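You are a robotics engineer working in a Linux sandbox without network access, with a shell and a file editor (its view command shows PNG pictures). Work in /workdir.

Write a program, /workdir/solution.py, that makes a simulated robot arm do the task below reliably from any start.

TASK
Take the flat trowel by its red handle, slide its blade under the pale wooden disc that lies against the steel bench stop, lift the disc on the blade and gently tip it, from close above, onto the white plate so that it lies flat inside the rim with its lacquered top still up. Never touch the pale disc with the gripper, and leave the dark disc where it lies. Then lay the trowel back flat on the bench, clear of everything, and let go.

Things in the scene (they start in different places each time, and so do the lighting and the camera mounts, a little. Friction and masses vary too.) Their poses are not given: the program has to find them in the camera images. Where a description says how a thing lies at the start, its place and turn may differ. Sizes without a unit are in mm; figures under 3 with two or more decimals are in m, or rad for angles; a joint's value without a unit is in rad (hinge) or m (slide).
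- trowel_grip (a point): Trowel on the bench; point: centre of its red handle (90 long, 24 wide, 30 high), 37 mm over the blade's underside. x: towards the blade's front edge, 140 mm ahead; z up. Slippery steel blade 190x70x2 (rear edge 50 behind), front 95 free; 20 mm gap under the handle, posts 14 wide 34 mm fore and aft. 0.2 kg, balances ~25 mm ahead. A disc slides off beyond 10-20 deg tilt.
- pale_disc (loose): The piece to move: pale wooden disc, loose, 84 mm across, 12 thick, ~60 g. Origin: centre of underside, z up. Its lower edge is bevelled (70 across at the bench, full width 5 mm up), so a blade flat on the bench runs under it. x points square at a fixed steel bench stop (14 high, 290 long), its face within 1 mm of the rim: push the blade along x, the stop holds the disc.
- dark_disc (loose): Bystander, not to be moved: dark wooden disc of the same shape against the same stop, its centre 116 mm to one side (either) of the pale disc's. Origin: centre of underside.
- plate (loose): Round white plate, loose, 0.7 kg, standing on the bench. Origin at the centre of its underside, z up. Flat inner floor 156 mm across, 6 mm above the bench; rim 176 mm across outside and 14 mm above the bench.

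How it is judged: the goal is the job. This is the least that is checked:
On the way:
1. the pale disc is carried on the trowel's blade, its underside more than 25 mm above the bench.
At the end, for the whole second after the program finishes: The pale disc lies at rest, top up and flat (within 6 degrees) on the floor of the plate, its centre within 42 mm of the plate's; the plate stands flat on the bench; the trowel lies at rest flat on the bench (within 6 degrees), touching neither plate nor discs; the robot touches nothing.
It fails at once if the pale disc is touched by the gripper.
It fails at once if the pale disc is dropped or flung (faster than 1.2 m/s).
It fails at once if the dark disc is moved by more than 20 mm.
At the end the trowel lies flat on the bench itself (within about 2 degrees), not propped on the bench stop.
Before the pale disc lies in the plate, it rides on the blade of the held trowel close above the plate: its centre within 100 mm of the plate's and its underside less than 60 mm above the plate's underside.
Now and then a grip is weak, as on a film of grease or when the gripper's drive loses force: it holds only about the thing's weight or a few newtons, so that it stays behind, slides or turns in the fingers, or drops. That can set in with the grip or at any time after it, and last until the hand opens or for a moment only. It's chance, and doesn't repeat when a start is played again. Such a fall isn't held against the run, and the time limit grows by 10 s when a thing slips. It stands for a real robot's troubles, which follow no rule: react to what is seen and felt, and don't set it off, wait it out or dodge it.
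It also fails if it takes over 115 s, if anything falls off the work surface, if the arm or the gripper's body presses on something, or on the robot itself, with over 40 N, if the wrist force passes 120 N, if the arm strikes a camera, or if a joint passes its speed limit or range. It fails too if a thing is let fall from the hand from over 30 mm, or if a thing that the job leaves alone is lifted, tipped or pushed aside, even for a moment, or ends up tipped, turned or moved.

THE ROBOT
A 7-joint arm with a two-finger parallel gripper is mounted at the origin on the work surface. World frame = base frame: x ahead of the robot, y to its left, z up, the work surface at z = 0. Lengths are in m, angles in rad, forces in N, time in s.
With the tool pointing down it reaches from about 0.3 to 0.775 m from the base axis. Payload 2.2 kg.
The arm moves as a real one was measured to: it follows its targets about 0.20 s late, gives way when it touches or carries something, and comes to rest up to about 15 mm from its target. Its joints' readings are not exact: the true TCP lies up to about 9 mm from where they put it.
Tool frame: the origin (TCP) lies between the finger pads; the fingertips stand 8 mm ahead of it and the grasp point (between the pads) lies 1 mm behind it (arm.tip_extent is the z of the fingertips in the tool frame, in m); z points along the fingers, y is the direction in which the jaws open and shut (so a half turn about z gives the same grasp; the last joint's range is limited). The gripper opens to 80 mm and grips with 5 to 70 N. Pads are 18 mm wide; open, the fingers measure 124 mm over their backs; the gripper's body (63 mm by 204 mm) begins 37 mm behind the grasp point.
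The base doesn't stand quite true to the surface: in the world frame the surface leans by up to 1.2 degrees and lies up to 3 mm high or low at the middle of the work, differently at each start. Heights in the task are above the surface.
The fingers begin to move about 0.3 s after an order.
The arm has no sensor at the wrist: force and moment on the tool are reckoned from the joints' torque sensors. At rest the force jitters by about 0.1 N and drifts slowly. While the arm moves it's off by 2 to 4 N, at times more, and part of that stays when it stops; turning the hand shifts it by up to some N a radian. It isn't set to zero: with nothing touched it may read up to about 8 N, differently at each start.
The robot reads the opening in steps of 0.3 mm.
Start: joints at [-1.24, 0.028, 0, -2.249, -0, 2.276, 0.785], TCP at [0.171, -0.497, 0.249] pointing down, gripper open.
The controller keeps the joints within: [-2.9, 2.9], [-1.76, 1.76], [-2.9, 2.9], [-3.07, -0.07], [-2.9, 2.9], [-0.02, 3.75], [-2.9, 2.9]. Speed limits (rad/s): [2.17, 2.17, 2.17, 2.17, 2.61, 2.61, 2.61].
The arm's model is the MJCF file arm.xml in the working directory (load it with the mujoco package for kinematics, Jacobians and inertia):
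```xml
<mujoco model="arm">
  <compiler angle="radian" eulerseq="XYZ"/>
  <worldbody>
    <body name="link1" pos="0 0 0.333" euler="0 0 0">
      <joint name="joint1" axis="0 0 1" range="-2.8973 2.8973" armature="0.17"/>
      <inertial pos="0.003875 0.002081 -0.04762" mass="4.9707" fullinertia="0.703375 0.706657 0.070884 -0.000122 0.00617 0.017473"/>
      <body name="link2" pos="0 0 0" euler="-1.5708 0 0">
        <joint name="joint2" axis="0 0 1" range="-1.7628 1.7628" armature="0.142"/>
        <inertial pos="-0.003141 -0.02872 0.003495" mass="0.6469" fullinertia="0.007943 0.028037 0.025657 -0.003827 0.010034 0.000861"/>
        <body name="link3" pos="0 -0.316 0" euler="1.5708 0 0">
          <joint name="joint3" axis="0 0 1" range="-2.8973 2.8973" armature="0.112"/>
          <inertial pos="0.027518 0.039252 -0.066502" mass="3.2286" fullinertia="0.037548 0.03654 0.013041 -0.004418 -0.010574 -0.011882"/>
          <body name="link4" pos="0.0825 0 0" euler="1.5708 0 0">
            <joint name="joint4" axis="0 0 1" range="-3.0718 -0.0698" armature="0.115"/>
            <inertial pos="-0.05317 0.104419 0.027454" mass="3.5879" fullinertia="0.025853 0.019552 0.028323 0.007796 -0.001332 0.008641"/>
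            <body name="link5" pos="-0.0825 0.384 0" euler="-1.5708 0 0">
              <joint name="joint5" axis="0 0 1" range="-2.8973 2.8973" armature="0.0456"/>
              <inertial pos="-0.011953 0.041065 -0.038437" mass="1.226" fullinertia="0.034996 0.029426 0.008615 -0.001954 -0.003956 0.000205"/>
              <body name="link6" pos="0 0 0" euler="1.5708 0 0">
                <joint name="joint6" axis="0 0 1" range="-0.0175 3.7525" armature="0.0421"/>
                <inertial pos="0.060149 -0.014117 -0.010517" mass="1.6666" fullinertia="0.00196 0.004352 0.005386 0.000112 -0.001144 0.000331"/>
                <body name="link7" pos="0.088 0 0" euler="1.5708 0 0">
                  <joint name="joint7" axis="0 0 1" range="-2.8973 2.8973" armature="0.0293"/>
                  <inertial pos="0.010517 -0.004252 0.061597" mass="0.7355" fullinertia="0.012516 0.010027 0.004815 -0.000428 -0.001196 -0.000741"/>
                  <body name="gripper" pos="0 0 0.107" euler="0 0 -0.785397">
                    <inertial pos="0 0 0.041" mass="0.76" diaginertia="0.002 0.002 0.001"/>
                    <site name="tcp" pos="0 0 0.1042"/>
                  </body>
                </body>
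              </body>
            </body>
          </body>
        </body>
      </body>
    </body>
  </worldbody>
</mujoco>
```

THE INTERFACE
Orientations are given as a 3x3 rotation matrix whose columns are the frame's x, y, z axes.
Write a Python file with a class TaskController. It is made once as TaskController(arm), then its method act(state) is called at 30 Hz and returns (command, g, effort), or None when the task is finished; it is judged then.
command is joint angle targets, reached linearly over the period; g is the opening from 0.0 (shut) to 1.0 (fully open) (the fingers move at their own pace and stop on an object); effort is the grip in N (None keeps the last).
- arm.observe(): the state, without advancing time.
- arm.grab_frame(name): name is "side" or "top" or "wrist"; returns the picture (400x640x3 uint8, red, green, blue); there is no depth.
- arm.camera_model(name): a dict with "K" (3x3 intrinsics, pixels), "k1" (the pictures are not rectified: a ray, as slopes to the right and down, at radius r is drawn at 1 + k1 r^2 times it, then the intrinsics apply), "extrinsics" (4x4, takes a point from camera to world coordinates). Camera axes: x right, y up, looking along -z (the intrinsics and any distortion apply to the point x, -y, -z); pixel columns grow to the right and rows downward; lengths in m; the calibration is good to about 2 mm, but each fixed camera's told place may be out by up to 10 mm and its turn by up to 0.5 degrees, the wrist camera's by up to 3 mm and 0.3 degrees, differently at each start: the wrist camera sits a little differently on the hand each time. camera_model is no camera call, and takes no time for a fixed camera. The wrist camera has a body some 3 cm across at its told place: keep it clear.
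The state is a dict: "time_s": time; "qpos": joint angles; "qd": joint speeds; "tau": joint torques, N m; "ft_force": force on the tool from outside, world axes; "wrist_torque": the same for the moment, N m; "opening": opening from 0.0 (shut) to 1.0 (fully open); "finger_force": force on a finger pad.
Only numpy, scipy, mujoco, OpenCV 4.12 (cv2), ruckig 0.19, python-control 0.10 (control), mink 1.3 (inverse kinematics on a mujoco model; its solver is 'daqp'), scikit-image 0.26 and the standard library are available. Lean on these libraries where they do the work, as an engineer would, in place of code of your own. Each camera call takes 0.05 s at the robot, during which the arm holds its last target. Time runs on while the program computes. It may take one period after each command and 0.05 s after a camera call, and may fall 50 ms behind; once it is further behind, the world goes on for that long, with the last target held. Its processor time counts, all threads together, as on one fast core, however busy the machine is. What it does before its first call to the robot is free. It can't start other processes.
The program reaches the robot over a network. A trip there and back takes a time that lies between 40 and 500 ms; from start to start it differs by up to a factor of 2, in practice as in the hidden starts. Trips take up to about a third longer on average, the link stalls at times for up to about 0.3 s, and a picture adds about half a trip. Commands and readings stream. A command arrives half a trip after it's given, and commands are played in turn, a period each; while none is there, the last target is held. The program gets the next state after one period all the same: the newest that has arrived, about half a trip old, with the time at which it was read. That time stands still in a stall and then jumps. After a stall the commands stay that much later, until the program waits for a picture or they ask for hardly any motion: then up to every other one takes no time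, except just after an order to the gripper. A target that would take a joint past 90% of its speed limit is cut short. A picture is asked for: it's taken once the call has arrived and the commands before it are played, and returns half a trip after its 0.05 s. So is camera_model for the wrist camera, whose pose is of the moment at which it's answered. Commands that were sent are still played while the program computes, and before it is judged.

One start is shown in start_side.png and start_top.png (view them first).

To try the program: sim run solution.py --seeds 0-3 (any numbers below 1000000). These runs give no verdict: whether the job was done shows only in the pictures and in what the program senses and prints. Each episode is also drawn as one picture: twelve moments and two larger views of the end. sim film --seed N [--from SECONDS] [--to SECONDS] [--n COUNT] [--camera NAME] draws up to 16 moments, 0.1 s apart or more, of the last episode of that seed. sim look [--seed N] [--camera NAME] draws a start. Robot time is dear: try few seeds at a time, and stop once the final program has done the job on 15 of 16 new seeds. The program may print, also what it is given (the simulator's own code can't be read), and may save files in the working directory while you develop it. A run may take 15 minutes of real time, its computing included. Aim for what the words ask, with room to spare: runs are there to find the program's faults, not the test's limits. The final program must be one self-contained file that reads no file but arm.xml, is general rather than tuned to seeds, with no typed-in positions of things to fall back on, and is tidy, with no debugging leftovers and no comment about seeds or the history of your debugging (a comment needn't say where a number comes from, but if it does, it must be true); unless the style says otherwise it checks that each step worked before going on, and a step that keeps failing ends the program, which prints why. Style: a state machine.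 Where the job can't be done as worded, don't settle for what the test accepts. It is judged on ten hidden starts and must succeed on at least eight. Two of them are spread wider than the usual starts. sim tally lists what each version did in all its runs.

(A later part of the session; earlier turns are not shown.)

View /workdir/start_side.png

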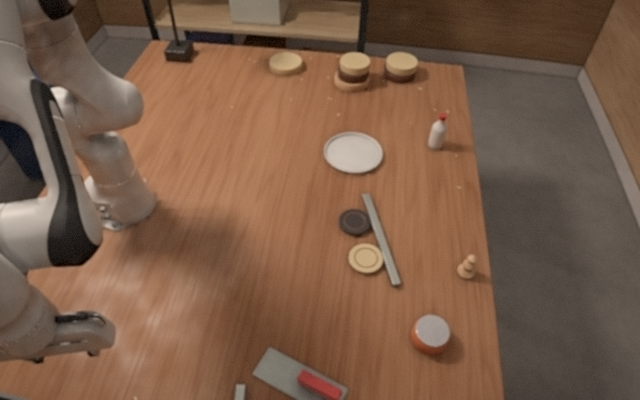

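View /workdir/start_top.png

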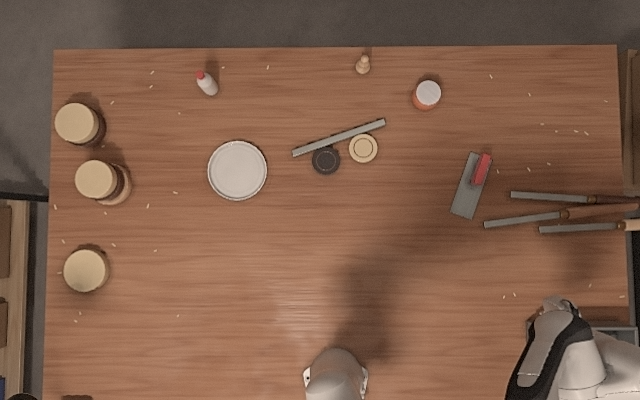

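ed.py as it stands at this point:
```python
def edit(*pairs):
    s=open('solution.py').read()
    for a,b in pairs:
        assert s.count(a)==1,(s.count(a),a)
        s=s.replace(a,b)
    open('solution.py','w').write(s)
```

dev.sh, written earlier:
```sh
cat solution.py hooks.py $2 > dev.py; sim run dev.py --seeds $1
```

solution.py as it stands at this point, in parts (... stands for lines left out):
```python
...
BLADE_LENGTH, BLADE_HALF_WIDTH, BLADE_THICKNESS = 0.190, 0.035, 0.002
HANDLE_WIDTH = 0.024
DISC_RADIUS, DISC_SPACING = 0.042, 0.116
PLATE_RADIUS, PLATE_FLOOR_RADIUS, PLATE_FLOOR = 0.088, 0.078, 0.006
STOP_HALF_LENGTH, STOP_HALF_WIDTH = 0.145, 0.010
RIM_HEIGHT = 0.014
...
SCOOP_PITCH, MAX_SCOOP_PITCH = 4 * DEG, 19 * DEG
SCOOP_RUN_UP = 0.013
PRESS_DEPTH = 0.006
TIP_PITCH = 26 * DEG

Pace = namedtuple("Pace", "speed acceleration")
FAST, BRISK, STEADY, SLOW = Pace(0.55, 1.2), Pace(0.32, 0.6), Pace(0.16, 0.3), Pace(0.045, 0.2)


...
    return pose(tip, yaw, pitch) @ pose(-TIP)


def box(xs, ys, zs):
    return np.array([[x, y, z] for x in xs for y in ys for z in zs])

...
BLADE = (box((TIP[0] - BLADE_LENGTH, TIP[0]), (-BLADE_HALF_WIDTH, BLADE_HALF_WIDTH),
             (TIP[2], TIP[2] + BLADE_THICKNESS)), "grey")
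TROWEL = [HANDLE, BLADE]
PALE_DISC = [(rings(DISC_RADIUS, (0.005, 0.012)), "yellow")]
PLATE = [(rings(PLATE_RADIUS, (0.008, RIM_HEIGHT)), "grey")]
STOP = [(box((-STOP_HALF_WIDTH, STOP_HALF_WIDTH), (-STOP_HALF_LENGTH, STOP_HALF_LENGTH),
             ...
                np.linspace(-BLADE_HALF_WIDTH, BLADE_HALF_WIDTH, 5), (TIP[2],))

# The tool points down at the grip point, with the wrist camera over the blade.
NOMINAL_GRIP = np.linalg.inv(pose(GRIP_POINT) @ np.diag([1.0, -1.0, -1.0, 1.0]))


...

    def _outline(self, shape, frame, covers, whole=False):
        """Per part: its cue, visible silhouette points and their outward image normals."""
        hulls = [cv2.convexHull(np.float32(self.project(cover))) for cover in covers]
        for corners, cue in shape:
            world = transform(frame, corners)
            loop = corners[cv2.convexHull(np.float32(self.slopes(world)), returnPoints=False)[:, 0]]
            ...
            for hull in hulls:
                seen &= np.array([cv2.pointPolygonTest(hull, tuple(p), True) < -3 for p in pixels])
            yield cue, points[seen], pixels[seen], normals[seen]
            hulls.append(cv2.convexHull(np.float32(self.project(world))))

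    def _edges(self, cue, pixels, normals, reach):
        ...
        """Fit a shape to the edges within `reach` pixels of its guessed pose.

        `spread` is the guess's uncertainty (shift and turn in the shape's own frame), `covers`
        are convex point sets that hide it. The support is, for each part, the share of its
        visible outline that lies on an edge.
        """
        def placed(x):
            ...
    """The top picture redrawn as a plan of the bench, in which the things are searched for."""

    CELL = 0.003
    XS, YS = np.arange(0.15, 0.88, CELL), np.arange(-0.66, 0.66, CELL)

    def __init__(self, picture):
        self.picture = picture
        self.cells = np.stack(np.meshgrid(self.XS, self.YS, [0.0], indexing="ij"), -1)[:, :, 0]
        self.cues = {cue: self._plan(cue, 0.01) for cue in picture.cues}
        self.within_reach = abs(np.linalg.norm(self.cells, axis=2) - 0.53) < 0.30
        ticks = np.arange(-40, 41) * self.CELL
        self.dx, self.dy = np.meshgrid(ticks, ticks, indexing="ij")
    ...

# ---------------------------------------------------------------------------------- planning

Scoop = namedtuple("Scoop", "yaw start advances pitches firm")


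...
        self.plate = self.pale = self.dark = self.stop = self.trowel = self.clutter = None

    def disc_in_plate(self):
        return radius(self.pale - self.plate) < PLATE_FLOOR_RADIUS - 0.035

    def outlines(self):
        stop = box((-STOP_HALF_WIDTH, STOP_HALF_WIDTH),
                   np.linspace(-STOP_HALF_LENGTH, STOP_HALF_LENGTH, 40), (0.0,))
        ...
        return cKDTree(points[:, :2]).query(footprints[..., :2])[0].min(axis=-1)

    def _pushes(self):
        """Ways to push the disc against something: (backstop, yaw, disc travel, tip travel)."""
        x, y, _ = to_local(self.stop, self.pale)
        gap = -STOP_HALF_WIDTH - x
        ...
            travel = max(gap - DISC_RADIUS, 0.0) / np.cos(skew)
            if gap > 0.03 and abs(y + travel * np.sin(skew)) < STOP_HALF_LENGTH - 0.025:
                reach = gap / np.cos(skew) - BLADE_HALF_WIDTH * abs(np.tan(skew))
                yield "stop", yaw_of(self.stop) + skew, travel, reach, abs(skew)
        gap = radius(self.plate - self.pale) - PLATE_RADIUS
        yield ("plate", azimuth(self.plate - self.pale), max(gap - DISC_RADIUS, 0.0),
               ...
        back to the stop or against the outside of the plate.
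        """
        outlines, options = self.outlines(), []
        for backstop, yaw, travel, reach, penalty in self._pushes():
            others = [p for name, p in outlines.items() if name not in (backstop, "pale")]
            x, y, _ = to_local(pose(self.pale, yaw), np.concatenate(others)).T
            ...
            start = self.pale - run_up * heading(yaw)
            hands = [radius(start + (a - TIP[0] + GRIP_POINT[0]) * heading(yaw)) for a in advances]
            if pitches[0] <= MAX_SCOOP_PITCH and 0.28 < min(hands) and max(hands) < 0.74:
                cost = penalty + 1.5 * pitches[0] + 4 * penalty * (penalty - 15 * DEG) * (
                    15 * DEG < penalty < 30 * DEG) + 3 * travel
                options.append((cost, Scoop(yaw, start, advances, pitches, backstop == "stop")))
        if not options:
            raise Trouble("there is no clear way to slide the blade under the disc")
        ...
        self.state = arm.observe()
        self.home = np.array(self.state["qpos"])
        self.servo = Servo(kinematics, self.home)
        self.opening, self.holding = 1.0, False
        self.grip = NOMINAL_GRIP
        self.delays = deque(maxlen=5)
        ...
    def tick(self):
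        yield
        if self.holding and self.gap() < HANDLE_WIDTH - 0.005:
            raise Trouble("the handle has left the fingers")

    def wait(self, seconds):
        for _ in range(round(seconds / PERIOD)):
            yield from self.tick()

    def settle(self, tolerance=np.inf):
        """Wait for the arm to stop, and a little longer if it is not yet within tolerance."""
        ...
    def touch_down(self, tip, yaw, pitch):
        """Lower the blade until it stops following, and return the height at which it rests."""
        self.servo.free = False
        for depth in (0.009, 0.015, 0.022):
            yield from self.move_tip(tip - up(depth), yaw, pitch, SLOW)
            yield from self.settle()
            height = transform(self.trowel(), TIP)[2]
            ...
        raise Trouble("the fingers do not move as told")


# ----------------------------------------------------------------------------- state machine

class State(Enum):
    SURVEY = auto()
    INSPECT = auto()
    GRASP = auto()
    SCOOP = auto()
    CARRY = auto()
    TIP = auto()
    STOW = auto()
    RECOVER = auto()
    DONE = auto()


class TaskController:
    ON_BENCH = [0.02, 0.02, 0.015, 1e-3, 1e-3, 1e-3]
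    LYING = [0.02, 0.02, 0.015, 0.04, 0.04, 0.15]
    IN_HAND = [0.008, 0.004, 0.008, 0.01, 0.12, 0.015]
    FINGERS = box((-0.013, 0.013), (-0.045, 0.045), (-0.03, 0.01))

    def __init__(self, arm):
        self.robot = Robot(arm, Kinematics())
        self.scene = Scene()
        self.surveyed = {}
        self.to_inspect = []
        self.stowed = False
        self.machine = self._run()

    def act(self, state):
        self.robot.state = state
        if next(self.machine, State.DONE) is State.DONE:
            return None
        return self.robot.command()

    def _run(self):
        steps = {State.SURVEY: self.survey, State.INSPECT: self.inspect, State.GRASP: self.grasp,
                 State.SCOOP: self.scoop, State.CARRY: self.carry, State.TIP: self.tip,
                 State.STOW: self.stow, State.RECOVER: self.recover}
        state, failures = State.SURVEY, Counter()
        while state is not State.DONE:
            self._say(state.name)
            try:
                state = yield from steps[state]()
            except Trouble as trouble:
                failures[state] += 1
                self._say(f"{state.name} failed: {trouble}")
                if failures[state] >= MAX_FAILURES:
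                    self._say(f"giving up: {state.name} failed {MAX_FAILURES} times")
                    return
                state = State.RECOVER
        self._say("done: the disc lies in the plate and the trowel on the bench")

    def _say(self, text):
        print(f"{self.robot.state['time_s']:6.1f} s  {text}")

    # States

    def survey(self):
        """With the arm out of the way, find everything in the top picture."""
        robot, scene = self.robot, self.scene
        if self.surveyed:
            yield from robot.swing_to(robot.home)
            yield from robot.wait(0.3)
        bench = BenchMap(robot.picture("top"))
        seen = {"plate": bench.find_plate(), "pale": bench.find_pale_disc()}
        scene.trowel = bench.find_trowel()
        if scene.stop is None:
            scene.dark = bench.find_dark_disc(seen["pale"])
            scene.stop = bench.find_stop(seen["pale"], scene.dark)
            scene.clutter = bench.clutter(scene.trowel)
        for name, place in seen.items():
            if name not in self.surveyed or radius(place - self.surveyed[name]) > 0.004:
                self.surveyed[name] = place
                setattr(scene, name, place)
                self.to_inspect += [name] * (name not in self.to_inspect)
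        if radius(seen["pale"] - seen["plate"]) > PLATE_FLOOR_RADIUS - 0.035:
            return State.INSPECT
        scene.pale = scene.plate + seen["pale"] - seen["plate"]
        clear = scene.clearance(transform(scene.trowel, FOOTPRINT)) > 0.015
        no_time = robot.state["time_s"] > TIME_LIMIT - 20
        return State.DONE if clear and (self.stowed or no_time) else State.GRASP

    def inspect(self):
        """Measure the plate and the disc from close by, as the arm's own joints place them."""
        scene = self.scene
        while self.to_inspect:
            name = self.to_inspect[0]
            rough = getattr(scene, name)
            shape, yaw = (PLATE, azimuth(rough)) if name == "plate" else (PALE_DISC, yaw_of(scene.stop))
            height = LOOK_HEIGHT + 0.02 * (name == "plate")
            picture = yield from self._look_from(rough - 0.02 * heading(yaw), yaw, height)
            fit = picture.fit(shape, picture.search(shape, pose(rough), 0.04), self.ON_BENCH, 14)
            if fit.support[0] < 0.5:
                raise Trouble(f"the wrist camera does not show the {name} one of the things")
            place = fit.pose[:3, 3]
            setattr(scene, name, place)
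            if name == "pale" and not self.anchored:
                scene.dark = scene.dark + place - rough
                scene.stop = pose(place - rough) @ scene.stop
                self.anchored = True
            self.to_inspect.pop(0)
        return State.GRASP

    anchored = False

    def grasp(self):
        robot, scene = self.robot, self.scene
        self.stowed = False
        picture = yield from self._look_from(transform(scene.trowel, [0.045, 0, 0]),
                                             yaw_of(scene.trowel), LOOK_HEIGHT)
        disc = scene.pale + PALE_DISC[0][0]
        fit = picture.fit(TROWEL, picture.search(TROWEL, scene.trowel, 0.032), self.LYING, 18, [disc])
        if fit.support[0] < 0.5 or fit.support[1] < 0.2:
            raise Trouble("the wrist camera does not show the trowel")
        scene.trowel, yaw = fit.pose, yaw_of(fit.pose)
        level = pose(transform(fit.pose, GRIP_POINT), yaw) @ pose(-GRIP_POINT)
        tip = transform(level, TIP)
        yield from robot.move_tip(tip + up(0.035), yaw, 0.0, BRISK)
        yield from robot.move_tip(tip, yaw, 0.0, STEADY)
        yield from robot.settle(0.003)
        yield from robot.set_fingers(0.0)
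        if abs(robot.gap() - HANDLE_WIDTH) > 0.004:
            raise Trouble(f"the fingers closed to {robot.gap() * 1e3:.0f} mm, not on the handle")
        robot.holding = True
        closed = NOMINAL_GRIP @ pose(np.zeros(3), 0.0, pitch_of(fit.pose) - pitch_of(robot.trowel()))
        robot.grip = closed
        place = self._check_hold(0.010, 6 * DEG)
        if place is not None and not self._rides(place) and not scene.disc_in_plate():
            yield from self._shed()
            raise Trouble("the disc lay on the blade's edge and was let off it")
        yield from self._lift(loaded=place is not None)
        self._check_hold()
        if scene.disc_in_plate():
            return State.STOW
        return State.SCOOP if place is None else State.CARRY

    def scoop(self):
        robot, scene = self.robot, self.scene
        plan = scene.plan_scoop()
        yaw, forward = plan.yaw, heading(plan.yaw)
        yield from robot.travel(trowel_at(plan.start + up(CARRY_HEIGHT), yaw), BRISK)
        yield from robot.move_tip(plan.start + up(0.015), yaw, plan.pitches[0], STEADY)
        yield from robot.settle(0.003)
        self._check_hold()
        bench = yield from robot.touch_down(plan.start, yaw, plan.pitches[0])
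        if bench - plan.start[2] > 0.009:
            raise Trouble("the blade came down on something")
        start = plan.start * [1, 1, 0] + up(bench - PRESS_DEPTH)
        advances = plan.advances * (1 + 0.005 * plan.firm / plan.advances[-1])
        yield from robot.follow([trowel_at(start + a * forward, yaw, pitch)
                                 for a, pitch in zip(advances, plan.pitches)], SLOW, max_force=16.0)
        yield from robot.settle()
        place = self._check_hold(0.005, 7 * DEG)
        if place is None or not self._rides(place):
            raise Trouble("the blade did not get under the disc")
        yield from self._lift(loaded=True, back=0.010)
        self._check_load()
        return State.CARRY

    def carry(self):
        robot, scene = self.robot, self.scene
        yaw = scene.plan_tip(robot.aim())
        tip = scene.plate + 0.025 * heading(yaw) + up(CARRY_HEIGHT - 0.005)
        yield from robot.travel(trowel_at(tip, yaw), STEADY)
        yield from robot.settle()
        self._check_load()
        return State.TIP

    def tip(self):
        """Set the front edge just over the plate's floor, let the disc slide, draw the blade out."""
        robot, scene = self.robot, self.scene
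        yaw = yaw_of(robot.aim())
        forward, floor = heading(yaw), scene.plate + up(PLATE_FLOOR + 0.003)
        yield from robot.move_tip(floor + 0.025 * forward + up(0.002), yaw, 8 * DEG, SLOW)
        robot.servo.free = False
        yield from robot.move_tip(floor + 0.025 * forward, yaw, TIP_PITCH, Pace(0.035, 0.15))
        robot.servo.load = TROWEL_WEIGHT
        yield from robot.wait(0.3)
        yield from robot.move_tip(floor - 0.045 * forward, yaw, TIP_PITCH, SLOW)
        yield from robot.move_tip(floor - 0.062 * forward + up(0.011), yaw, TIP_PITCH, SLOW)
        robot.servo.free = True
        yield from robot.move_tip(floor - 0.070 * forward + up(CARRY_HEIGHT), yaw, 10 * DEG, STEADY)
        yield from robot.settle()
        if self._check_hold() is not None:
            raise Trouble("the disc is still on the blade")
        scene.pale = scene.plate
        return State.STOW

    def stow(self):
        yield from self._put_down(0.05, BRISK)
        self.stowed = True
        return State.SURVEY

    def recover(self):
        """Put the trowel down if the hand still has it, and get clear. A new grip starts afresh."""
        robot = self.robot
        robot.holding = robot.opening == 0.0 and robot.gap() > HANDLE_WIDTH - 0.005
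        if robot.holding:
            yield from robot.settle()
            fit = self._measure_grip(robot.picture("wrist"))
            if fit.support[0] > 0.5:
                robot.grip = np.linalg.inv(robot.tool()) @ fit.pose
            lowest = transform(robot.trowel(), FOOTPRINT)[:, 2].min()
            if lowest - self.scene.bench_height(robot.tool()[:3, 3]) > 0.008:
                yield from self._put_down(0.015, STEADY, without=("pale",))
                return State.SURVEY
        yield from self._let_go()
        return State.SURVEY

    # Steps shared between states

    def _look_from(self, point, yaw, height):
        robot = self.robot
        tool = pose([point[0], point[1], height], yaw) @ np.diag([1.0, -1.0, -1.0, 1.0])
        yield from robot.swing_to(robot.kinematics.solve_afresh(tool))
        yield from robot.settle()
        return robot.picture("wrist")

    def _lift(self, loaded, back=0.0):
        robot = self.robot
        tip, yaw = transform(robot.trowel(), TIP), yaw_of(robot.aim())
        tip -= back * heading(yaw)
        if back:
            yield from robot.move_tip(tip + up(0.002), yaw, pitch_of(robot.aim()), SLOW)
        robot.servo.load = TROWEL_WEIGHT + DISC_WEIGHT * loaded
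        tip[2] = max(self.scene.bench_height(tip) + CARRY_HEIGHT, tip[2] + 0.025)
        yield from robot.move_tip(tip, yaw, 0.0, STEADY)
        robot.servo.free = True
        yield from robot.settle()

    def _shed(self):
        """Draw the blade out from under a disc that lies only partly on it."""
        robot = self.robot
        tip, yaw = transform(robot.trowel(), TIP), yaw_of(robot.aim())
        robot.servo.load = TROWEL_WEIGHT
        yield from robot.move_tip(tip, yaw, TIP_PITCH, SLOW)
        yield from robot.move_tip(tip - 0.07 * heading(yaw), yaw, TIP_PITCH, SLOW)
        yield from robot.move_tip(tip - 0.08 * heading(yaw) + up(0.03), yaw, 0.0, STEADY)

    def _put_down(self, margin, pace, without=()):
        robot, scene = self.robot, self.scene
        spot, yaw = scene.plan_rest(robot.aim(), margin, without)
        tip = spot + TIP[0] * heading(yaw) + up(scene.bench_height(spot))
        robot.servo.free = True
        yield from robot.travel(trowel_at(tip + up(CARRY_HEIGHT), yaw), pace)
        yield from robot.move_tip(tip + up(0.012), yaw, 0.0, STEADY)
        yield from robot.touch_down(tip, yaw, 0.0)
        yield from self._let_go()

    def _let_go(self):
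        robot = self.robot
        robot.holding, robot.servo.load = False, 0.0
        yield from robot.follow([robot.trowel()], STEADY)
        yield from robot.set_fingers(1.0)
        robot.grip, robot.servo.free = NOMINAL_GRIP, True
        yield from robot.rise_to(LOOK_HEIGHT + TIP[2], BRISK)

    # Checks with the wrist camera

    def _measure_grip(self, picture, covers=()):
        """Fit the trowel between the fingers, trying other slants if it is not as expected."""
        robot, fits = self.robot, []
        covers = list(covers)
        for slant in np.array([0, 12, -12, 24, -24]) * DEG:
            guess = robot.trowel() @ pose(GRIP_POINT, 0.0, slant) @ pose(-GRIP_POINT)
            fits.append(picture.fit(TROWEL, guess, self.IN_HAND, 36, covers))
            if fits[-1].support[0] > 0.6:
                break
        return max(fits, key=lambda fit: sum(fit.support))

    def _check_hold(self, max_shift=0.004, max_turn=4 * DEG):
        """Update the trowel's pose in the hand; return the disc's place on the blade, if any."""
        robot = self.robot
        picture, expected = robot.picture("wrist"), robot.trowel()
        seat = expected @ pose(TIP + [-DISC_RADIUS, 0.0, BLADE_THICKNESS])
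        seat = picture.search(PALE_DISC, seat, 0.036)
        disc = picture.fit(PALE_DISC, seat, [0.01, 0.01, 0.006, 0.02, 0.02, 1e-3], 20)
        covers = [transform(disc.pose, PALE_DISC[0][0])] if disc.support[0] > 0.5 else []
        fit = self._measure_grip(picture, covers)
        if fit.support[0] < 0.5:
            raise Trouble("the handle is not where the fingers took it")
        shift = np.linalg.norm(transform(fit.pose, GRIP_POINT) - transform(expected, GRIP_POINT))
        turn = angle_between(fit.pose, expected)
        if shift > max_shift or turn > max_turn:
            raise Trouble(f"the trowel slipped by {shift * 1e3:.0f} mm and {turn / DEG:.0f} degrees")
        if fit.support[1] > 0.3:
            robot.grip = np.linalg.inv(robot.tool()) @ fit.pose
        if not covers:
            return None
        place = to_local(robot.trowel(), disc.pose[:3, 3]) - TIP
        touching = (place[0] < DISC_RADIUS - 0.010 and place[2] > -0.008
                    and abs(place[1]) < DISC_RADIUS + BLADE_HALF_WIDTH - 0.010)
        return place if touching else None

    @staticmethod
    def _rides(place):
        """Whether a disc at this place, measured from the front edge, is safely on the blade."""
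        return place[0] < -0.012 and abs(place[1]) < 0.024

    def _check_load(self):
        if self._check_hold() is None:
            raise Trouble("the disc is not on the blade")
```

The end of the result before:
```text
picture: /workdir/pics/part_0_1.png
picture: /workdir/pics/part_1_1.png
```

View /workdir/pics/part_0_1.png

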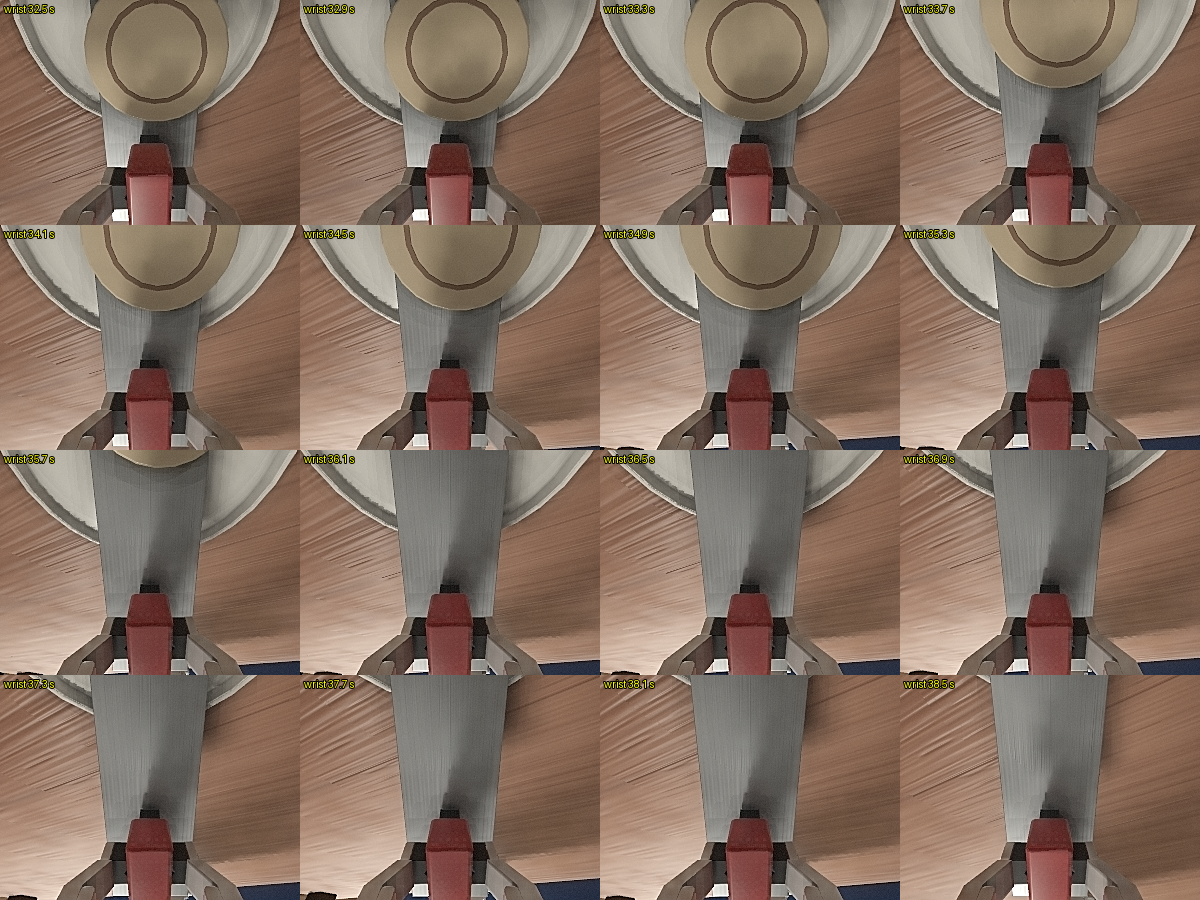

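```bash
cd /workdir; cat > t_dec.py <<'E'
import pickle,numpy as np,cv2,solution as S
log,pics=pickle.load(open('d/probe.pkl','rb')); model=pics[0][2]; out=[]
for i in (50,34,10,31,54,56,41,16):
    im=cv2.imread(f'tops/{i}.png'); pic=S.Picture(im[...,::-1],model,model['extrinsics']); b=S.BenchMap(pic)
    s=b._spot(np.maximum(np.minimum(-b.cues["warm"], b.cues["amber"] + 0.13), 0.0),.042); col=[]
    for k in range(2):
        c=np.unravel_index(s.argmax(),s.shape); u,v=np.int32(pic.project(b.cells[c])); print(i,b.cells[c].round(2),s[c].round(3),[round(float(b.cues[q][c[0]-5:c[0]+5,c[1]-5:c[1]+5].mean()),2) for q in ('warm','amber','bright')])
        col.append(cv2.resize(cv2.getRectSubPix(im,(70,70),(float(u),float(v))),(210,210))); s[max(c[0]-20,0):c[0]+20,max(c[1]-20,0):c[1]+20]=0
    out.append(np.vstack(col))
cv2.imwrite('m.png',np.hstack(out))
E
python t_dec.py
```

View /workdir/m.png

```text
50 [0.55 0.62 0.  ] 0.102 [-0.13, 0.0, 0.35]
50 [ 0.65 -0.08  0.  ] 0.1 [-0.14, -0.02, 0.5]
34 [0.61 0.15 0.  ] 0.109 [-0.15, -0.01, 0.36]
34 [0.28 0.63 0.  ] 0.103 [-0.14, 0.01, 0.22]
10 [ 0.69 -0.13  0.  ] 0.116 [-0.15, 0.0, 0.39]
10 [0.53 0.63 0.  ] 0.09 [-0.16, -0.0, 0.45]
31 [ 0.68 -0.16  0.  ] 0.111 [-0.13, 0.02, 0.33]
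31 [0.51 0.64 0.  ] 0.082 [-0.14, 0.01, 0.5]
54 [ 0.56 -0.01  0.  ] 0.102 [-0.17, -0.02, 0.45]
54 [0.53 0.63 0.  ] 0.074 [-0.17, -0.01, 0.44]
56 [ 0.71 -0.09  0.  ] 0.108 [-0.14, -0.0, 0.44]
56 [0.54 0.63 0.  ] 0.072 [-0.14, -0.0, 0.48]
41 [0.64 0.04 0.  ] 0.065 [-0.18, -0.02, 0.5]
41 [0.54 0.63 0.  ] 0.053 [-0.07, 0.03, -0.16]
16 [ 0.56 -0.18  0.  ] 0.095 [-0.17, -0.02, 0.45]
16 [0.54 0.63 0.  ] 0.067 [-0.16, -0.01, 0.3]
```

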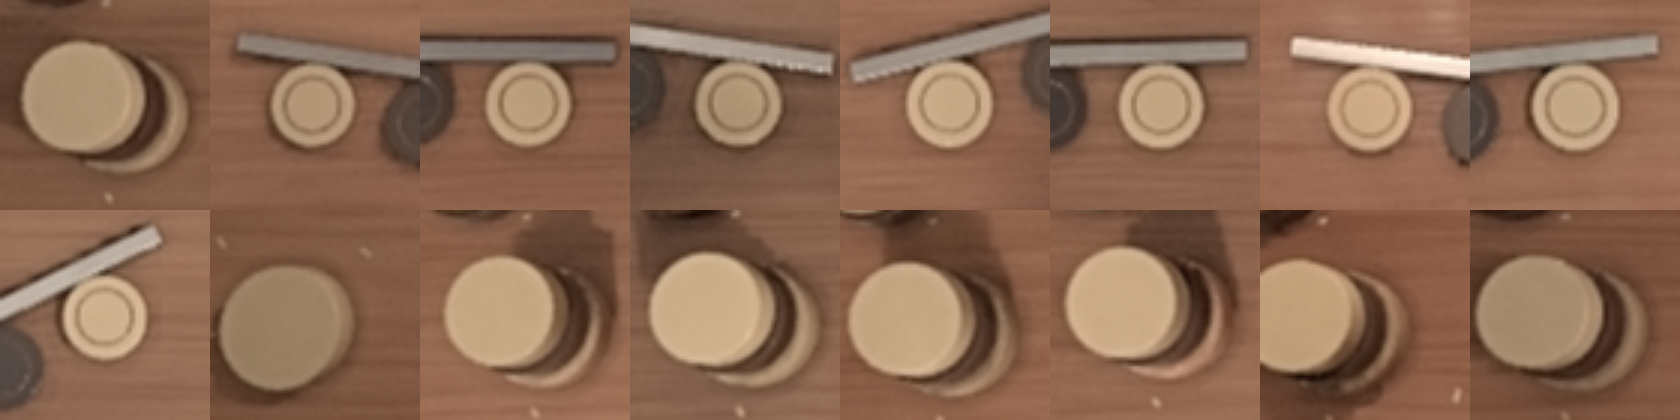

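```bash
cd /workdir; python - <<'E'
from ed import edit
s=open('solution.py').read()
i=s.index('# ----------------------------------------------------------------------------- state machine')
s=s[:i]+'''# ----------------------------------------------------------------------------- state machine

class State(Enum):
    SURVEY = auto()
    INSPECT = auto()
    GRASP = auto()
    SCOOP = auto()
    CARRY = auto()
    TIP = auto()
    STOW = auto()
    RECOVER = auto()
    DONE = auto()


class TaskController:
    # How far a guessed pose may be out: shift along and turn about the thing's own axes.
    ON_BENCH = [0.02, 0.02, 0.015, 1e-3, 1e-3, 1e-3]
    LYING = [0.02, 0.02, 0.015, 0.04, 0.08, 0.15]
    IN_HAND = [0.008, 0.004, 0.008, 0.01, 0.12, 0.015]
    ON_BLADE = [0.01, 0.01, 0.008, 0.02, 0.02, 1e-3]

    def __init__(self, arm):
        self.robot = Robot(arm, Kinematics())
        self.scene = Scene()
        self.surveyed = {}
        self.inspected = set()
        self.stop_placed = self.stowed = False
        self.machine = self._run()

    def act(self, state):
        self.robot.state = state
        if next(self.machine, State.DONE) is State.DONE:
            return None
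        return self.robot.command()

    def _run(self):
        steps = {State.SURVEY: self.survey, State.INSPECT: self.inspect, State.GRASP: self.grasp,
                 State.SCOOP: self.scoop, State.CARRY: self.carry, State.TIP: self.tip,
                 State.STOW: self.stow, State.RECOVER: self.recover}
        state, failures, verdict = State.SURVEY, Counter(), None
        while state is not State.DONE:
            self._say(state.name)
            try:
                state = yield from steps[state]()
            except Trouble as trouble:
                self._say(f"{state.name} failed: {trouble}")
                failures[state] += 1
                if failures[state] >= MAX_FAILURES:
                    verdict = f"gave up: {state.name} keeps failing ({trouble})"
                state = State.DONE if failures[State.RECOVER] >= MAX_FAILURES else State.RECOVER
            if verdict and state is State.SURVEY:
                break
        self._say(verdict or "done: the disc lies in the plate and the trowel on the bench")

    def _say(self, text):
        print(f"{self.robot.state['time_s']:6.1f} s  {text}")

    # States

    def survey(self):
        """With the arm out of the way, find everything in the top picture."""
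        robot, scene = self.robot, self.scene
        if self.surveyed:
            yield from robot.swing_to(robot.home)
            yield from robot.wait(0.3)
        bench = BenchMap(robot.picture("top"))
        seen = {"plate": bench.find_plate(), "pale": bench.find_pale_disc()}
        scene.trowel = bench.find_trowel()
        if scene.stop is None:
            scene.dark = bench.find_dark_disc(seen["pale"])
            scene.stop = bench.find_stop(seen["pale"], scene.dark)
            scene.clutter = bench.clutter(scene.trowel)
        for name, place in seen.items():
            if name not in self.surveyed or radius(place - self.surveyed[name]) > 0.004:
                self.surveyed[name] = place
                setattr(scene, name, place)
                self.inspected.discard(name)
        offset = seen["pale"] - seen["plate"]
        if radius(offset) < IN_PLATE - 0.010 and self._trowel_at_rest():
            self._say(f"the disc lies {radius(offset) * 1e3:.0f} mm from the plate's centre")
            return State.DONE
        return State.INSPECT

    def inspect(self):
        """Measure the plate and the disc from close by, as the arm's own joints place them."""
        scene = self.scene
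        if "plate" not in self.inspected:
            scene.plate = yield from self._measure(PLATE, "plate", scene.plate, azimuth(scene.plate))
            self.inspected.add("plate")
        if "pale" not in self.inspected:
            place = yield from self._measure(PALE_DISC, "pale disc", scene.pale, yaw_of(scene.stop))
            if not self.stop_placed:
                scene.dark = scene.dark + place - scene.pale
                scene.stop = pose(place - scene.pale) @ scene.stop
            scene.pale, self.stop_placed = place, True
            self.inspected.add("pale")
        if scene.disc_in_plate() and self._trowel_at_rest():
            return State.DONE
        if self.stowed:
            self.stowed = False
            raise Trouble("the disc or the trowel does not lie as it should")
        return State.GRASP

    def grasp(self):
        robot, scene = self.robot, self.scene
        picture = yield from self._look_from(transform(scene.trowel, [0.045, 0.0, 0.0]),
                                             yaw_of(scene.trowel), LOOK_HEIGHT)
        guess = picture.search(TROWEL, scene.trowel, 0.032)
        fit = picture.fit(TROWEL, guess, self.LYING, 18, [scene.pale + DISC_RIM])
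        if fit.support[0] < 0.5 or fit.support[1] < 0.2:
            raise Trouble("the wrist camera does not show the trowel")
        scene.trowel, yaw = fit.pose, yaw_of(fit.pose)
        tip = transform(pose(transform(fit.pose, GRIP_POINT), yaw), TIP - GRIP_POINT)
        yield from robot.move_tip(tip + up(0.035), yaw, 0.0, BRISK)
        yield from robot.move_tip(tip, yaw, 0.0, STEADY)
        yield from robot.settle(0.003)
        yield from robot.set_fingers(0.0)
        if abs(robot.gap() - HANDLE_WIDTH) > 0.004:
            raise Trouble(f"the fingers closed to {robot.gap() * 1e3:.0f} mm, not on the handle")
        robot.holding = True
        robot.grip = robot.grip @ slanted(pitch_of(fit.pose) - pitch_of(robot.trowel()))
        self._check_hold(0.012, 7 * DEG)

        place = to_local(scene.trowel, scene.pale) - TIP
        if self._rests_on_blade(place) and self._rides(place):
            yield from self._lift(loaded=True)
            self._check_load()
            return State.CARRY
        if self._rests_on_blade(place):
            yield from self._shed()
            scene.pale = transform(scene.trowel, TIP + [max(place[0], -0.010), place[1], 0.0])
        yield from self._lift(loaded=False)
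        self._check_hold()
        return State.STOW if scene.disc_in_plate() else State.SCOOP

    def scoop(self):
        """Press the front edge lightly on the bench and push it under the disc."""
        robot, scene = self.robot, self.scene
        plan = scene.plan_scoop()
        yaw, forward = plan.yaw, heading(plan.yaw)
        yield from robot.travel(trowel_at(plan.start + up(CARRY_HEIGHT), yaw), BRISK)
        yield from robot.move_tip(plan.start + up(0.015), yaw, plan.pitches[0], STEADY)
        yield from robot.settle(0.003)
        self._check_hold()
        bench = yield from robot.touch_down(plan.start, yaw, plan.pitches[0])
        if bench - plan.start[2] > 0.008:
            raise Trouble("the blade came down on something")
        start = plan.start * [1, 1, 0] + up(bench - PRESS_DEPTH)
        yield from robot.follow([trowel_at(start + advance * forward, yaw, pitch) for advance, pitch
                                 in zip(plan.advances, plan.pitches)], SLOW, max_force=16.0)
        yield from robot.settle()
        place = self._check_hold(0.005, 6 * DEG)
        if place is None or not self._rides(place):
            raise Trouble("the blade did not get under the disc")
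        tip = transform(robot.trowel(), TIP) - 0.010 * forward + up(0.002)
        yield from robot.move_tip(tip, yaw, pitch_of(robot.aim()), SLOW)
        yield from self._lift(loaded=True)
        self._check_load()
        return State.CARRY

    def carry(self):
        robot, scene = self.robot, self.scene
        yaw = scene.plan_tip(robot.aim())
        tip = scene.plate + TIP_AHEAD * heading(yaw) + up(CARRY_HEIGHT - 0.005)
        yield from robot.travel(trowel_at(tip, yaw), STEADY)
        yield from robot.settle()
        self._check_load()
        return State.TIP

    def tip(self):
        """Set the front edge just over the plate's floor, let the disc slide, draw the blade out."""
        robot, scene = self.robot, self.scene
        yaw = yaw_of(robot.aim())
        forward, floor = heading(yaw), scene.plate + up(PLATE_FLOOR + 0.002)
        yield from robot.move_tip(floor + TIP_AHEAD * forward + up(0.003), yaw, 8 * DEG, SLOW)
        robot.servo.free = False
        yield from robot.move_tip(floor + TIP_AHEAD * forward, yaw, TIP_PITCH, GENTLE)
        robot.servo.load = TROWEL_WEIGHT
        yield from robot.wait(0.3)
        yield from robot.move_tip(floor - 0.040 * forward, yaw, DRAW_PITCH, SLOW)
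        yield from robot.move_tip(floor - 0.060 * forward + up(0.011), yaw, DRAW_PITCH, SLOW)
        robot.servo.free = True
        yield from robot.move_tip(floor - 0.070 * forward + up(CARRY_HEIGHT), yaw, 8 * DEG, STEADY)
        yield from robot.settle()
        if self._check_hold() is not None:
            raise Trouble("the disc is still on the blade")
        scene.pale = scene.plate
        self.surveyed.pop("pale", None)
        return State.STOW

    def stow(self):
        yield from self._put_down(0.05, BRISK)
        self.stowed = True
        return State.SURVEY

    def recover(self):
        """Put the trowel down if the hand still has it, let go, and get clear."""
        robot, scene = self.robot, self.scene
        robot.holding = robot.opening == 0.0 and robot.gap() > HANDLE_WIDTH - 0.005
        self.surveyed.pop("pale", None)
        if not robot.holding:
            yield from self._let_go()
            return State.SURVEY
        yield from robot.settle()
        fit, _ = self._see_hand()
        if fit.support[0] > 0.5:
            robot.grip = np.linalg.inv(robot.tool()) @ fit.pose
        yaw = yaw_of(robot.aim())
        tip = transform(robot.trowel(), TIP) - 0.008 * heading(yaw)
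        if scene.clearance(transform(trowel_at(tip, yaw), FOOTPRINT), without=("pale",)) > 0.004:
            yield from self._set_down(tip * [1, 1, 0] + up(scene.bench_height(tip)), yaw)
        else:
            yield from self._lift(loaded=False)
            yield from self._put_down(0.025, STEADY, without=("pale",))
        return State.SURVEY

    # Steps shared between states

    def _look_from(self, point, yaw, height):
        robot = self.robot
        tool = pose([point[0], point[1], height], yaw) @ POINTING_DOWN
        yield from robot.swing_to(robot.kinematics.solve_afresh(tool))
        yield from robot.settle()
        return robot.picture("wrist")

    def _measure(self, shape, name, rough, yaw):
        """The place of a round thing, from a wrist picture taken above it."""
        picture = yield from self._look_from(rough - 0.01 * heading(yaw), yaw, LOOK_HEIGHT + 0.01)
        fit = picture.fit(shape, picture.search(shape, pose(rough), 0.04), self.ON_BENCH, 14)
        if fit.support[0] < 0.4:
            raise Trouble(f"the wrist camera does not show the {name}")
        return fit.pose[:3, 3]

    def _lift(self, loaded):
        robot = self.robot
        tip = transform(robot.aim(), TIP)
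        tip[2] = max(self.scene.bench_height(tip) + CARRY_HEIGHT, tip[2] + 0.010)
        robot.servo.load = TROWEL_WEIGHT + DISC_WEIGHT * loaded
        yield from robot.move_tip(tip, yaw_of(robot.aim()), 0.0, STEADY)
        robot.servo.free = True
        yield from robot.settle()

    def _shed(self):
        """Draw the blade out from under a disc that lies only partly on it."""
        robot = self.robot
        tip, yaw = transform(robot.trowel(), TIP), yaw_of(robot.aim())
        robot.servo.load = TROWEL_WEIGHT
        yield from robot.move_tip(tip, yaw, DRAW_PITCH, SLOW)
        yield from robot.move_tip(tip - 0.06 * heading(yaw), yaw, DRAW_PITCH, SLOW)

    def _put_down(self, margin, pace, without=()):
        robot, scene = self.robot, self.scene
        spot, yaw = scene.plan_rest(robot.aim(), margin, without)
        tip = spot + TIP[0] * heading(yaw) + up(scene.bench_height(spot))
        yield from robot.travel(trowel_at(tip + up(CARRY_HEIGHT), yaw), pace)
        yield from self._set_down(tip, yaw)

    def _set_down(self, tip, yaw):
        robot = self.robot
        above = np.clip(transform(robot.trowel(), TIP)[2] - tip[2], 0.0, 0.010)
        yield from robot.move_tip(tip + up(above), yaw, 0.0, STEADY)
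        yield from robot.touch_down(tip, yaw, 0.0)
        yield from self._let_go()

    def _let_go(self):
        robot = self.robot
        robot.holding, robot.servo.load = False, 0.0
        yield from robot.follow([robot.trowel()], STEADY)
        yield from robot.set_fingers(1.0)
        robot.grip, robot.servo.free = NOMINAL_GRIP, True
        yield from robot.rise_to(LOOK_HEIGHT + TIP[2], BRISK)

    # Checks

    def _trowel_at_rest(self):
        """Whether the trowel lies clear, and was laid there or there is no time to lay it anew."""
        clear = self.scene.clearance(transform(self.scene.trowel, FOOTPRINT)) > 0.015
        return clear and (self.stowed or self.robot.state["time_s"] > TIME_LIMIT - 20)

    @staticmethod
    def _rests_on_blade(place):
        """Whether a disc at this place, measured from the front edge, touches the blade's top."""
        return (-0.10 < place[0] < DISC_RADIUS - 0.012 and abs(place[2] - 0.004) < 0.012
                and abs(place[1]) < DISC_RADIUS + BLADE_HALF_WIDTH - 0.012)

    @staticmethod
    def _rides(place):
        """Whether the disc is far enough on the blade to be carried."""
        return place[0] < -0.012 and abs(place[1]) < 0.024

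    def _see_hand(self):
        """The trowel's fit in the wrist picture, and the disc's place on the blade or None."""
        robot = self.robot
        picture, expected = robot.picture("wrist"), robot.trowel()
        seat = expected @ pose(TIP + [-DISC_RADIUS, 0.0, BLADE_THICKNESS])
        disc = picture.fit(PALE_DISC, picture.search(PALE_DISC, seat, 0.036), self.ON_BLADE, 20)
        covers = [transform(robot.tool(), FINGERS)]
        if disc.support[0] > 0.6:
            covers.append(transform(disc.pose, DISC_RIM))
        fits = []
        for slant in np.array([0, 12, -12, 24, -24]) * DEG:
            fits.append(picture.fit(TROWEL, expected @ slanted(slant), self.IN_HAND, 36, covers))
            if fits[-1].support[0] > 0.6:
                break
        fit = max(fits, key=lambda f: sum(f.support))
        place = to_local(fit.pose, disc.pose[:3, 3]) - TIP
        if disc.support[0] <= 0.6 or not self._rests_on_blade(place):
            return fit, None
        if self._rides(place):
            # The disc hides the blade's sides, but its own height tells the blade's slant.
            slant = (BLADE_THICKNESS - place[2]) / (place + TIP - GRIP_POINT)[0]
            fit = Fit(fit.pose @ slanted(slant), [fit.support[0], disc.support[0]])
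        return fit, place

    def _check_hold(self, max_shift=0.004, max_turn=4 * DEG):
        """Make sure that the trowel has not slipped; return the disc's place on it, if any."""
        robot = self.robot
        fit, place = self._see_hand()
        if fit.support[0] < 0.5:
            raise Trouble("the handle is not where the fingers took it")
        expected = robot.trowel()
        shift = np.linalg.norm(transform(fit.pose, GRIP_POINT) - transform(expected, GRIP_POINT))
        turn = angle_between(fit.pose, expected)
        if shift > max_shift or turn > max_turn:
            raise Trouble(f"the trowel slipped by {shift * 1e3:.0f} mm and {turn / DEG:.0f} degrees")
        if fit.support[1] > 0.4:
            robot.grip = np.linalg.inv(robot.tool()) @ fit.pose
        return place

    def _check_load(self):
        if self._check_hold() is None:
            raise Trouble("the disc is not on the blade")
'''
open('solution.py','w').write(s)
edit(
('TIP_PITCH = 26 * DEG','TIP_PITCH, DRAW_PITCH = 24 * DEG, 20 * DEG\nTIP_AHEAD = 0.012\nIN_PLATE = 0.042'),
('''FAST, BRISK, STEADY, SLOW = Pace(0.55, 1.2), Pace(0.32, 0.6), Pace(0.16, 0.3), Pace(0.045, 0.2)''','''FAST, BRISK, STEADY = Pace(0.55, 1.2), Pace(0.32, 0.6), Pace(0.16, 0.3)
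SLOW, GENTLE = Pace(0.045, 0.2), Pace(0.025, 0.15)'''),
('''def box(xs''','''def slanted(angle):
    """The change in the trowel's pose when it turns nose down between the fingers."""
    return pose(GRIP_POINT, 0.0, angle) @ pose(-GRIP_POINT)


def box(xs'''),
('''PALE_DISC = [(rings(DISC_RADIUS, (0.005, 0.012)), "yellow")]''','''DISC_RIM = rings(DISC_RADIUS, (0.005, 0.012))
PALE_DISC = [(DISC_RIM, "yellow")]'''),
('''NOMINAL_GRIP = np.linalg.inv(pose(GRIP_POINT) @ np.diag([1.0, -1.0, -1.0, 1.0]))''','''POINTING_DOWN = np.diag([1.0, -1.0, -1.0, 1.0])
NOMINAL_GRIP = np.linalg.inv(pose(GRIP_POINT) @ POINTING_DOWN)
FINGERS = box((-0.014, 0.014), (-0.05, 0.05), (-0.04, 0.009))'''),
('''        hulls = [cv2.convexHull(np.float32(self.project(cover))) for cover in covers]
''','''        hulls = []
'''),
('''            hulls.append(cv2.convexHull(np.float32(self.project(world))))''','''            hulls += [cv2.convexHull(np.float32(self.project(c))) for c in (world, *covers)]'''),
('''are convex point sets that hide it. The support is, for each part, the share of its
        visible outline that lies on an edge.''','''are convex point sets that hide all but its first part. The support is, for each part,
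        the share of its visible outline that lies on an edge.'''),
('''np.arange(-0.66, 0.66, CELL)''','np.arange(-0.72, 0.72, CELL)'),
('''        self.within_reach = abs(np.linalg.norm(self.cells, axis=2) - 0.53) < 0.30''','''        self.within_reach = ((abs(np.linalg.norm(self.cells, axis=2) - 0.53) < 0.30)
                             & (abs(self.cells[..., 1]) < self.YS[-1] - 0.11))'''),
('''< PLATE_FLOOR_RADIUS - 0.035

''','''< IN_PLATE

'''),
('PLATE_RADIUS, PLATE_FLOOR_RADIUS, PLATE_FLOOR = 0.088, 0.078, 0.006','PLATE_RADIUS, PLATE_FLOOR = 0.088, 0.006'),
('"yaw start advances pitches firm"','"yaw start advances pitches"'),
('''(backstop, yaw, disc travel, tip travel)."""''','''backstop, yaw, disc's and blade's way, cost."""'''),
('''                yield "stop", yaw_of(self.stop) + skew, travel, reach, abs(skew)''','''                cost = abs(skew) + 2 * max(abs(skew) - 15 * DEG, 0.0)
                yield "stop", yaw_of(self.stop) + skew, travel, reach + 0.004, cost'''),
('''                cost = penalty + 1.5 * pitches[0] + 4 * penalty * (penalty - 15 * DEG) * (
                    15 * DEG < penalty < 30 * DEG) + 3 * travel
                options.append((cost, Scoop(yaw, start, advances, pitches, backstop == "stop")))''','''                options.append((cost + 2 * pitches[0] + 3 * travel,
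                                Scoop(yaw, start, advances, pitches)))'''),
('reach, penalty in self._pushes','reach, cost in self._pushes'),
('''        for depth in (0.009, 0.015, 0.022):
            yield from self.move_tip(tip - up(depth), yaw, pitch, SLOW)''','''        for depth in (0.012, 0.018, 0.025):
            yield from self.move_tip(tip - up(depth), yaw, pitch, GENTLE)'''),
('''            raise Trouble("the handle has left the fingers")
''','''            raise Trouble("the handle has left the fingers")
        weak = self.holding and self.state["finger_force"] < GRIP_FORCE / 3
        self.weak_periods = self.weak_periods + 1 if weak else 0
        if self.weak_periods == 8:
            raise Trouble("the grip has lost its force")
'''),
('self.opening, self.holding = 1.0, False','self.opening, self.holding, self.weak_periods = 1.0, False, 0'),
('''        if self.surveyed:
''','''        if robot.servo.reference is not robot.home:
''' if False else '''        if self.surveyed:
'''),
)
E
python t_top.py | awk '{printf "%s %s %s %s %s| ", $1,$3,$5,$9,$11}'; echo; sh dev.sh 3; python show.py
```

```text
0 '0.087/0.012', t0.47 0 4-4| 1 '0.109/0.021', t0.46 0 4-4| 2 '0.095/0.015', t0.44 0 4-4| 3 '0.108/0.012', t0.43 -25 4-4| 4 '0.110/0.017', t0.42 0 4-4| 5 '0.112/0.021', t0.41 0 4-4| 6 '0.093/0.009', t0.42 0 4-4| 7 '0.097/0.010', t0.45 0 4-4| 8 '0.111/0.018', t0.46 0 4-4| 9 '0.104/0.014', t0.44 0 4-4| 10 '0.115/0.019', t0.45 0 4-4| 11 '0.091/0.016', t0.46 0 4-4| 12 '0.101/0.020', t0.46 0 4-4| 13 '0.110/0.022', t0.47 0 4-4| 14 '0.104/0.013', t0.46 0 4-4| 15 '0.108/0.012', t0.47 0 4-4| 16 '0.096/0.018', t0.43 0 4-4| 17 '0.097/0.022', t0.43 0 4-4| 18 '0.107/0.014', t0.46 0 17-7| 19 '0.104/0.019', t0.43 0 4-4| 20 '0.112/0.020', t0.46 0 4-4| 21 '0.085/0.011', t0.43 0 4-4| 22 '0.109/0.009', t0.46 0 4-4| 23 '0.095/0.014', t0.44 0 4-4| 24 '0.097/0.017', t0.46 0 4-4| 25 '0.097/0.013', t0.43 0 4-4| 26 '0.097/0.016', t0.45 0 4-4| 27 '0.099/0.012', t0.44 0 4-4| 28 '0.094/0.014',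 t0.42 0 4-4| 29 '0.100/0.016', t0.43 0 4-4| 30 '0.104/0.017', t0.40 0 4-4| 31 '0.111/0.018', t0.43 0 4-4| 32 '0.110/0.014', t0.43 0 4-4| 33 '0.095/0.015', t0.46 0 4-4| 34 '0.109/0.028', t0.44 0 4-4| 35 '0.110/0.023', t0.44 0 4-4| 36 '0.078/0.018', t0.44 0 4-4| 37 '0.084/0.017', t0.43 0 4-4| 38 '0.101/0.020', t0.46 0 4-4| 39 '0.101/0.013', t0.44 0 4-4| 40 '0.122/0.027', t0.47 0 4-4| 41 '0.063/0.018', t0.45 0 4-4| 42 '0.082/0.014', t0.45 0 4-4| 43 '0.115/0.017', t0.44 -15 4-4| 44 '0.107/0.010', t0.43 -15 4-4| 45 '0.114/0.022', t0.43 0 4-4| 46 '0.106/0.011', t0.44 0 4-4| 47 '0.115/0.014', t0.44 0 4-4| 48 '0.106/0.014', t0.45 0 4-4| 49 '0.104/0.009', t0.45 0 4-4| 50 '0.100/0.026', t0.46 0 4-4| 51 '0.120/0.015', t0.43 0 4-4| 52 '0.088/0.021', t0.44 -5 4-4| 53 '0.117/0.016', t0.43 0 4-4| 54 '0.102/0.033', t0.42 0 4-4| 55 '0.119/0.023', t0.40 0 4-4| 56 '0.107/0.018', t0.40 0 4-4| 57 '0.104/0.015', t0.43 0 4-4| 58 '0.106/0.018', t0.43 0 4-4| 59 '0.102/0.009', t0.44 0 4-4| 60 '0.105/0.017', t0.43 0 4-4| 
seed 3: ran (52.32 s, 1.09 s of it while the program computed)
  peaks (forces smoothed over 0.04 s; joint_speed as a share of its limit): {'wrist_N': 6.31, 'joint_speed': 0.48}
  printed:
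       0.1 s  SURVEY
       0.5 s  INSPECT
       5.7 s  GRASP
      15.3 s  SCOOP
      28.7 s  CARRY
      31.6 s  TIP
      39.6 s  STOW
      45.7 s  SURVEY
      47.5 s  INSPECT
      50.8 s  done: the disc lies in the plate and the trowel on the bench
    d/run_9225640131.pkl lag 0.45
seed 3 drawn, picture: /workdir/pics/film_3_3.png
1 run
1 t3.6 grey [ 556.3 -259.     3.1] [ 0. -0. -0.] [1.0]
2 t5.7 disc [ 709.3 -149.2   13.4] [ 0. -0. -0.] [1.0]
3 t8.7 trowel [587.1 343.1  46.3] [137.8   1.4  -2.1] [0.92, 1.0]
4 t13.3 trowel in hand [ 0.6 -1.3 -0.2] [-1.1  1.5 -0. ] [0.98, 1.0]
5 t15.3 trowel in hand [ 0.4 -1.3 -0.6] [-1.1  1.1  0. ] [0.95, 1.0]
6 t20.5 trowel in hand [ 0.3 -1.5 -0.9] [-1.3  0.7  0.1] [0.76, 1.0]
7 t25.8 disc in hand [115.6 -13.  -36. ] [-1.3  0.7  0.1] [0.97]
7 t25.8 trowel in hand [ 0.1 -1.3 -1.7] [-1.2 -0.7 -0. ] [0.88, 1.0]
8 t28.7 disc in hand [114.9 -13.  -37.3] [-1.2  0.2 -0. ] [1.0]
8 t28.7 trowel in hand [ 0.2 -1.4 -1.2] [-1.2  0.4  0. ] [0.83, 1.0]
9 t31.6 disc in hand [114.7 -12.9 -38. ] [-1.2  1.   0. ] [1.0]
9 t31.6 trowel in hand [ 0.  -1.5 -1.9] [-1.3 -1.1  0.3] [0.81, 0.47]
10 t39.6 trowel in hand [ 0.3 -1.5 -1. ] [-1.3  0.7  0.2] [0.86, 1.0]
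12 t50.8 disc [ 589.9 -280.1   11.9] [ 0. -0. -0.] [1.0]
```

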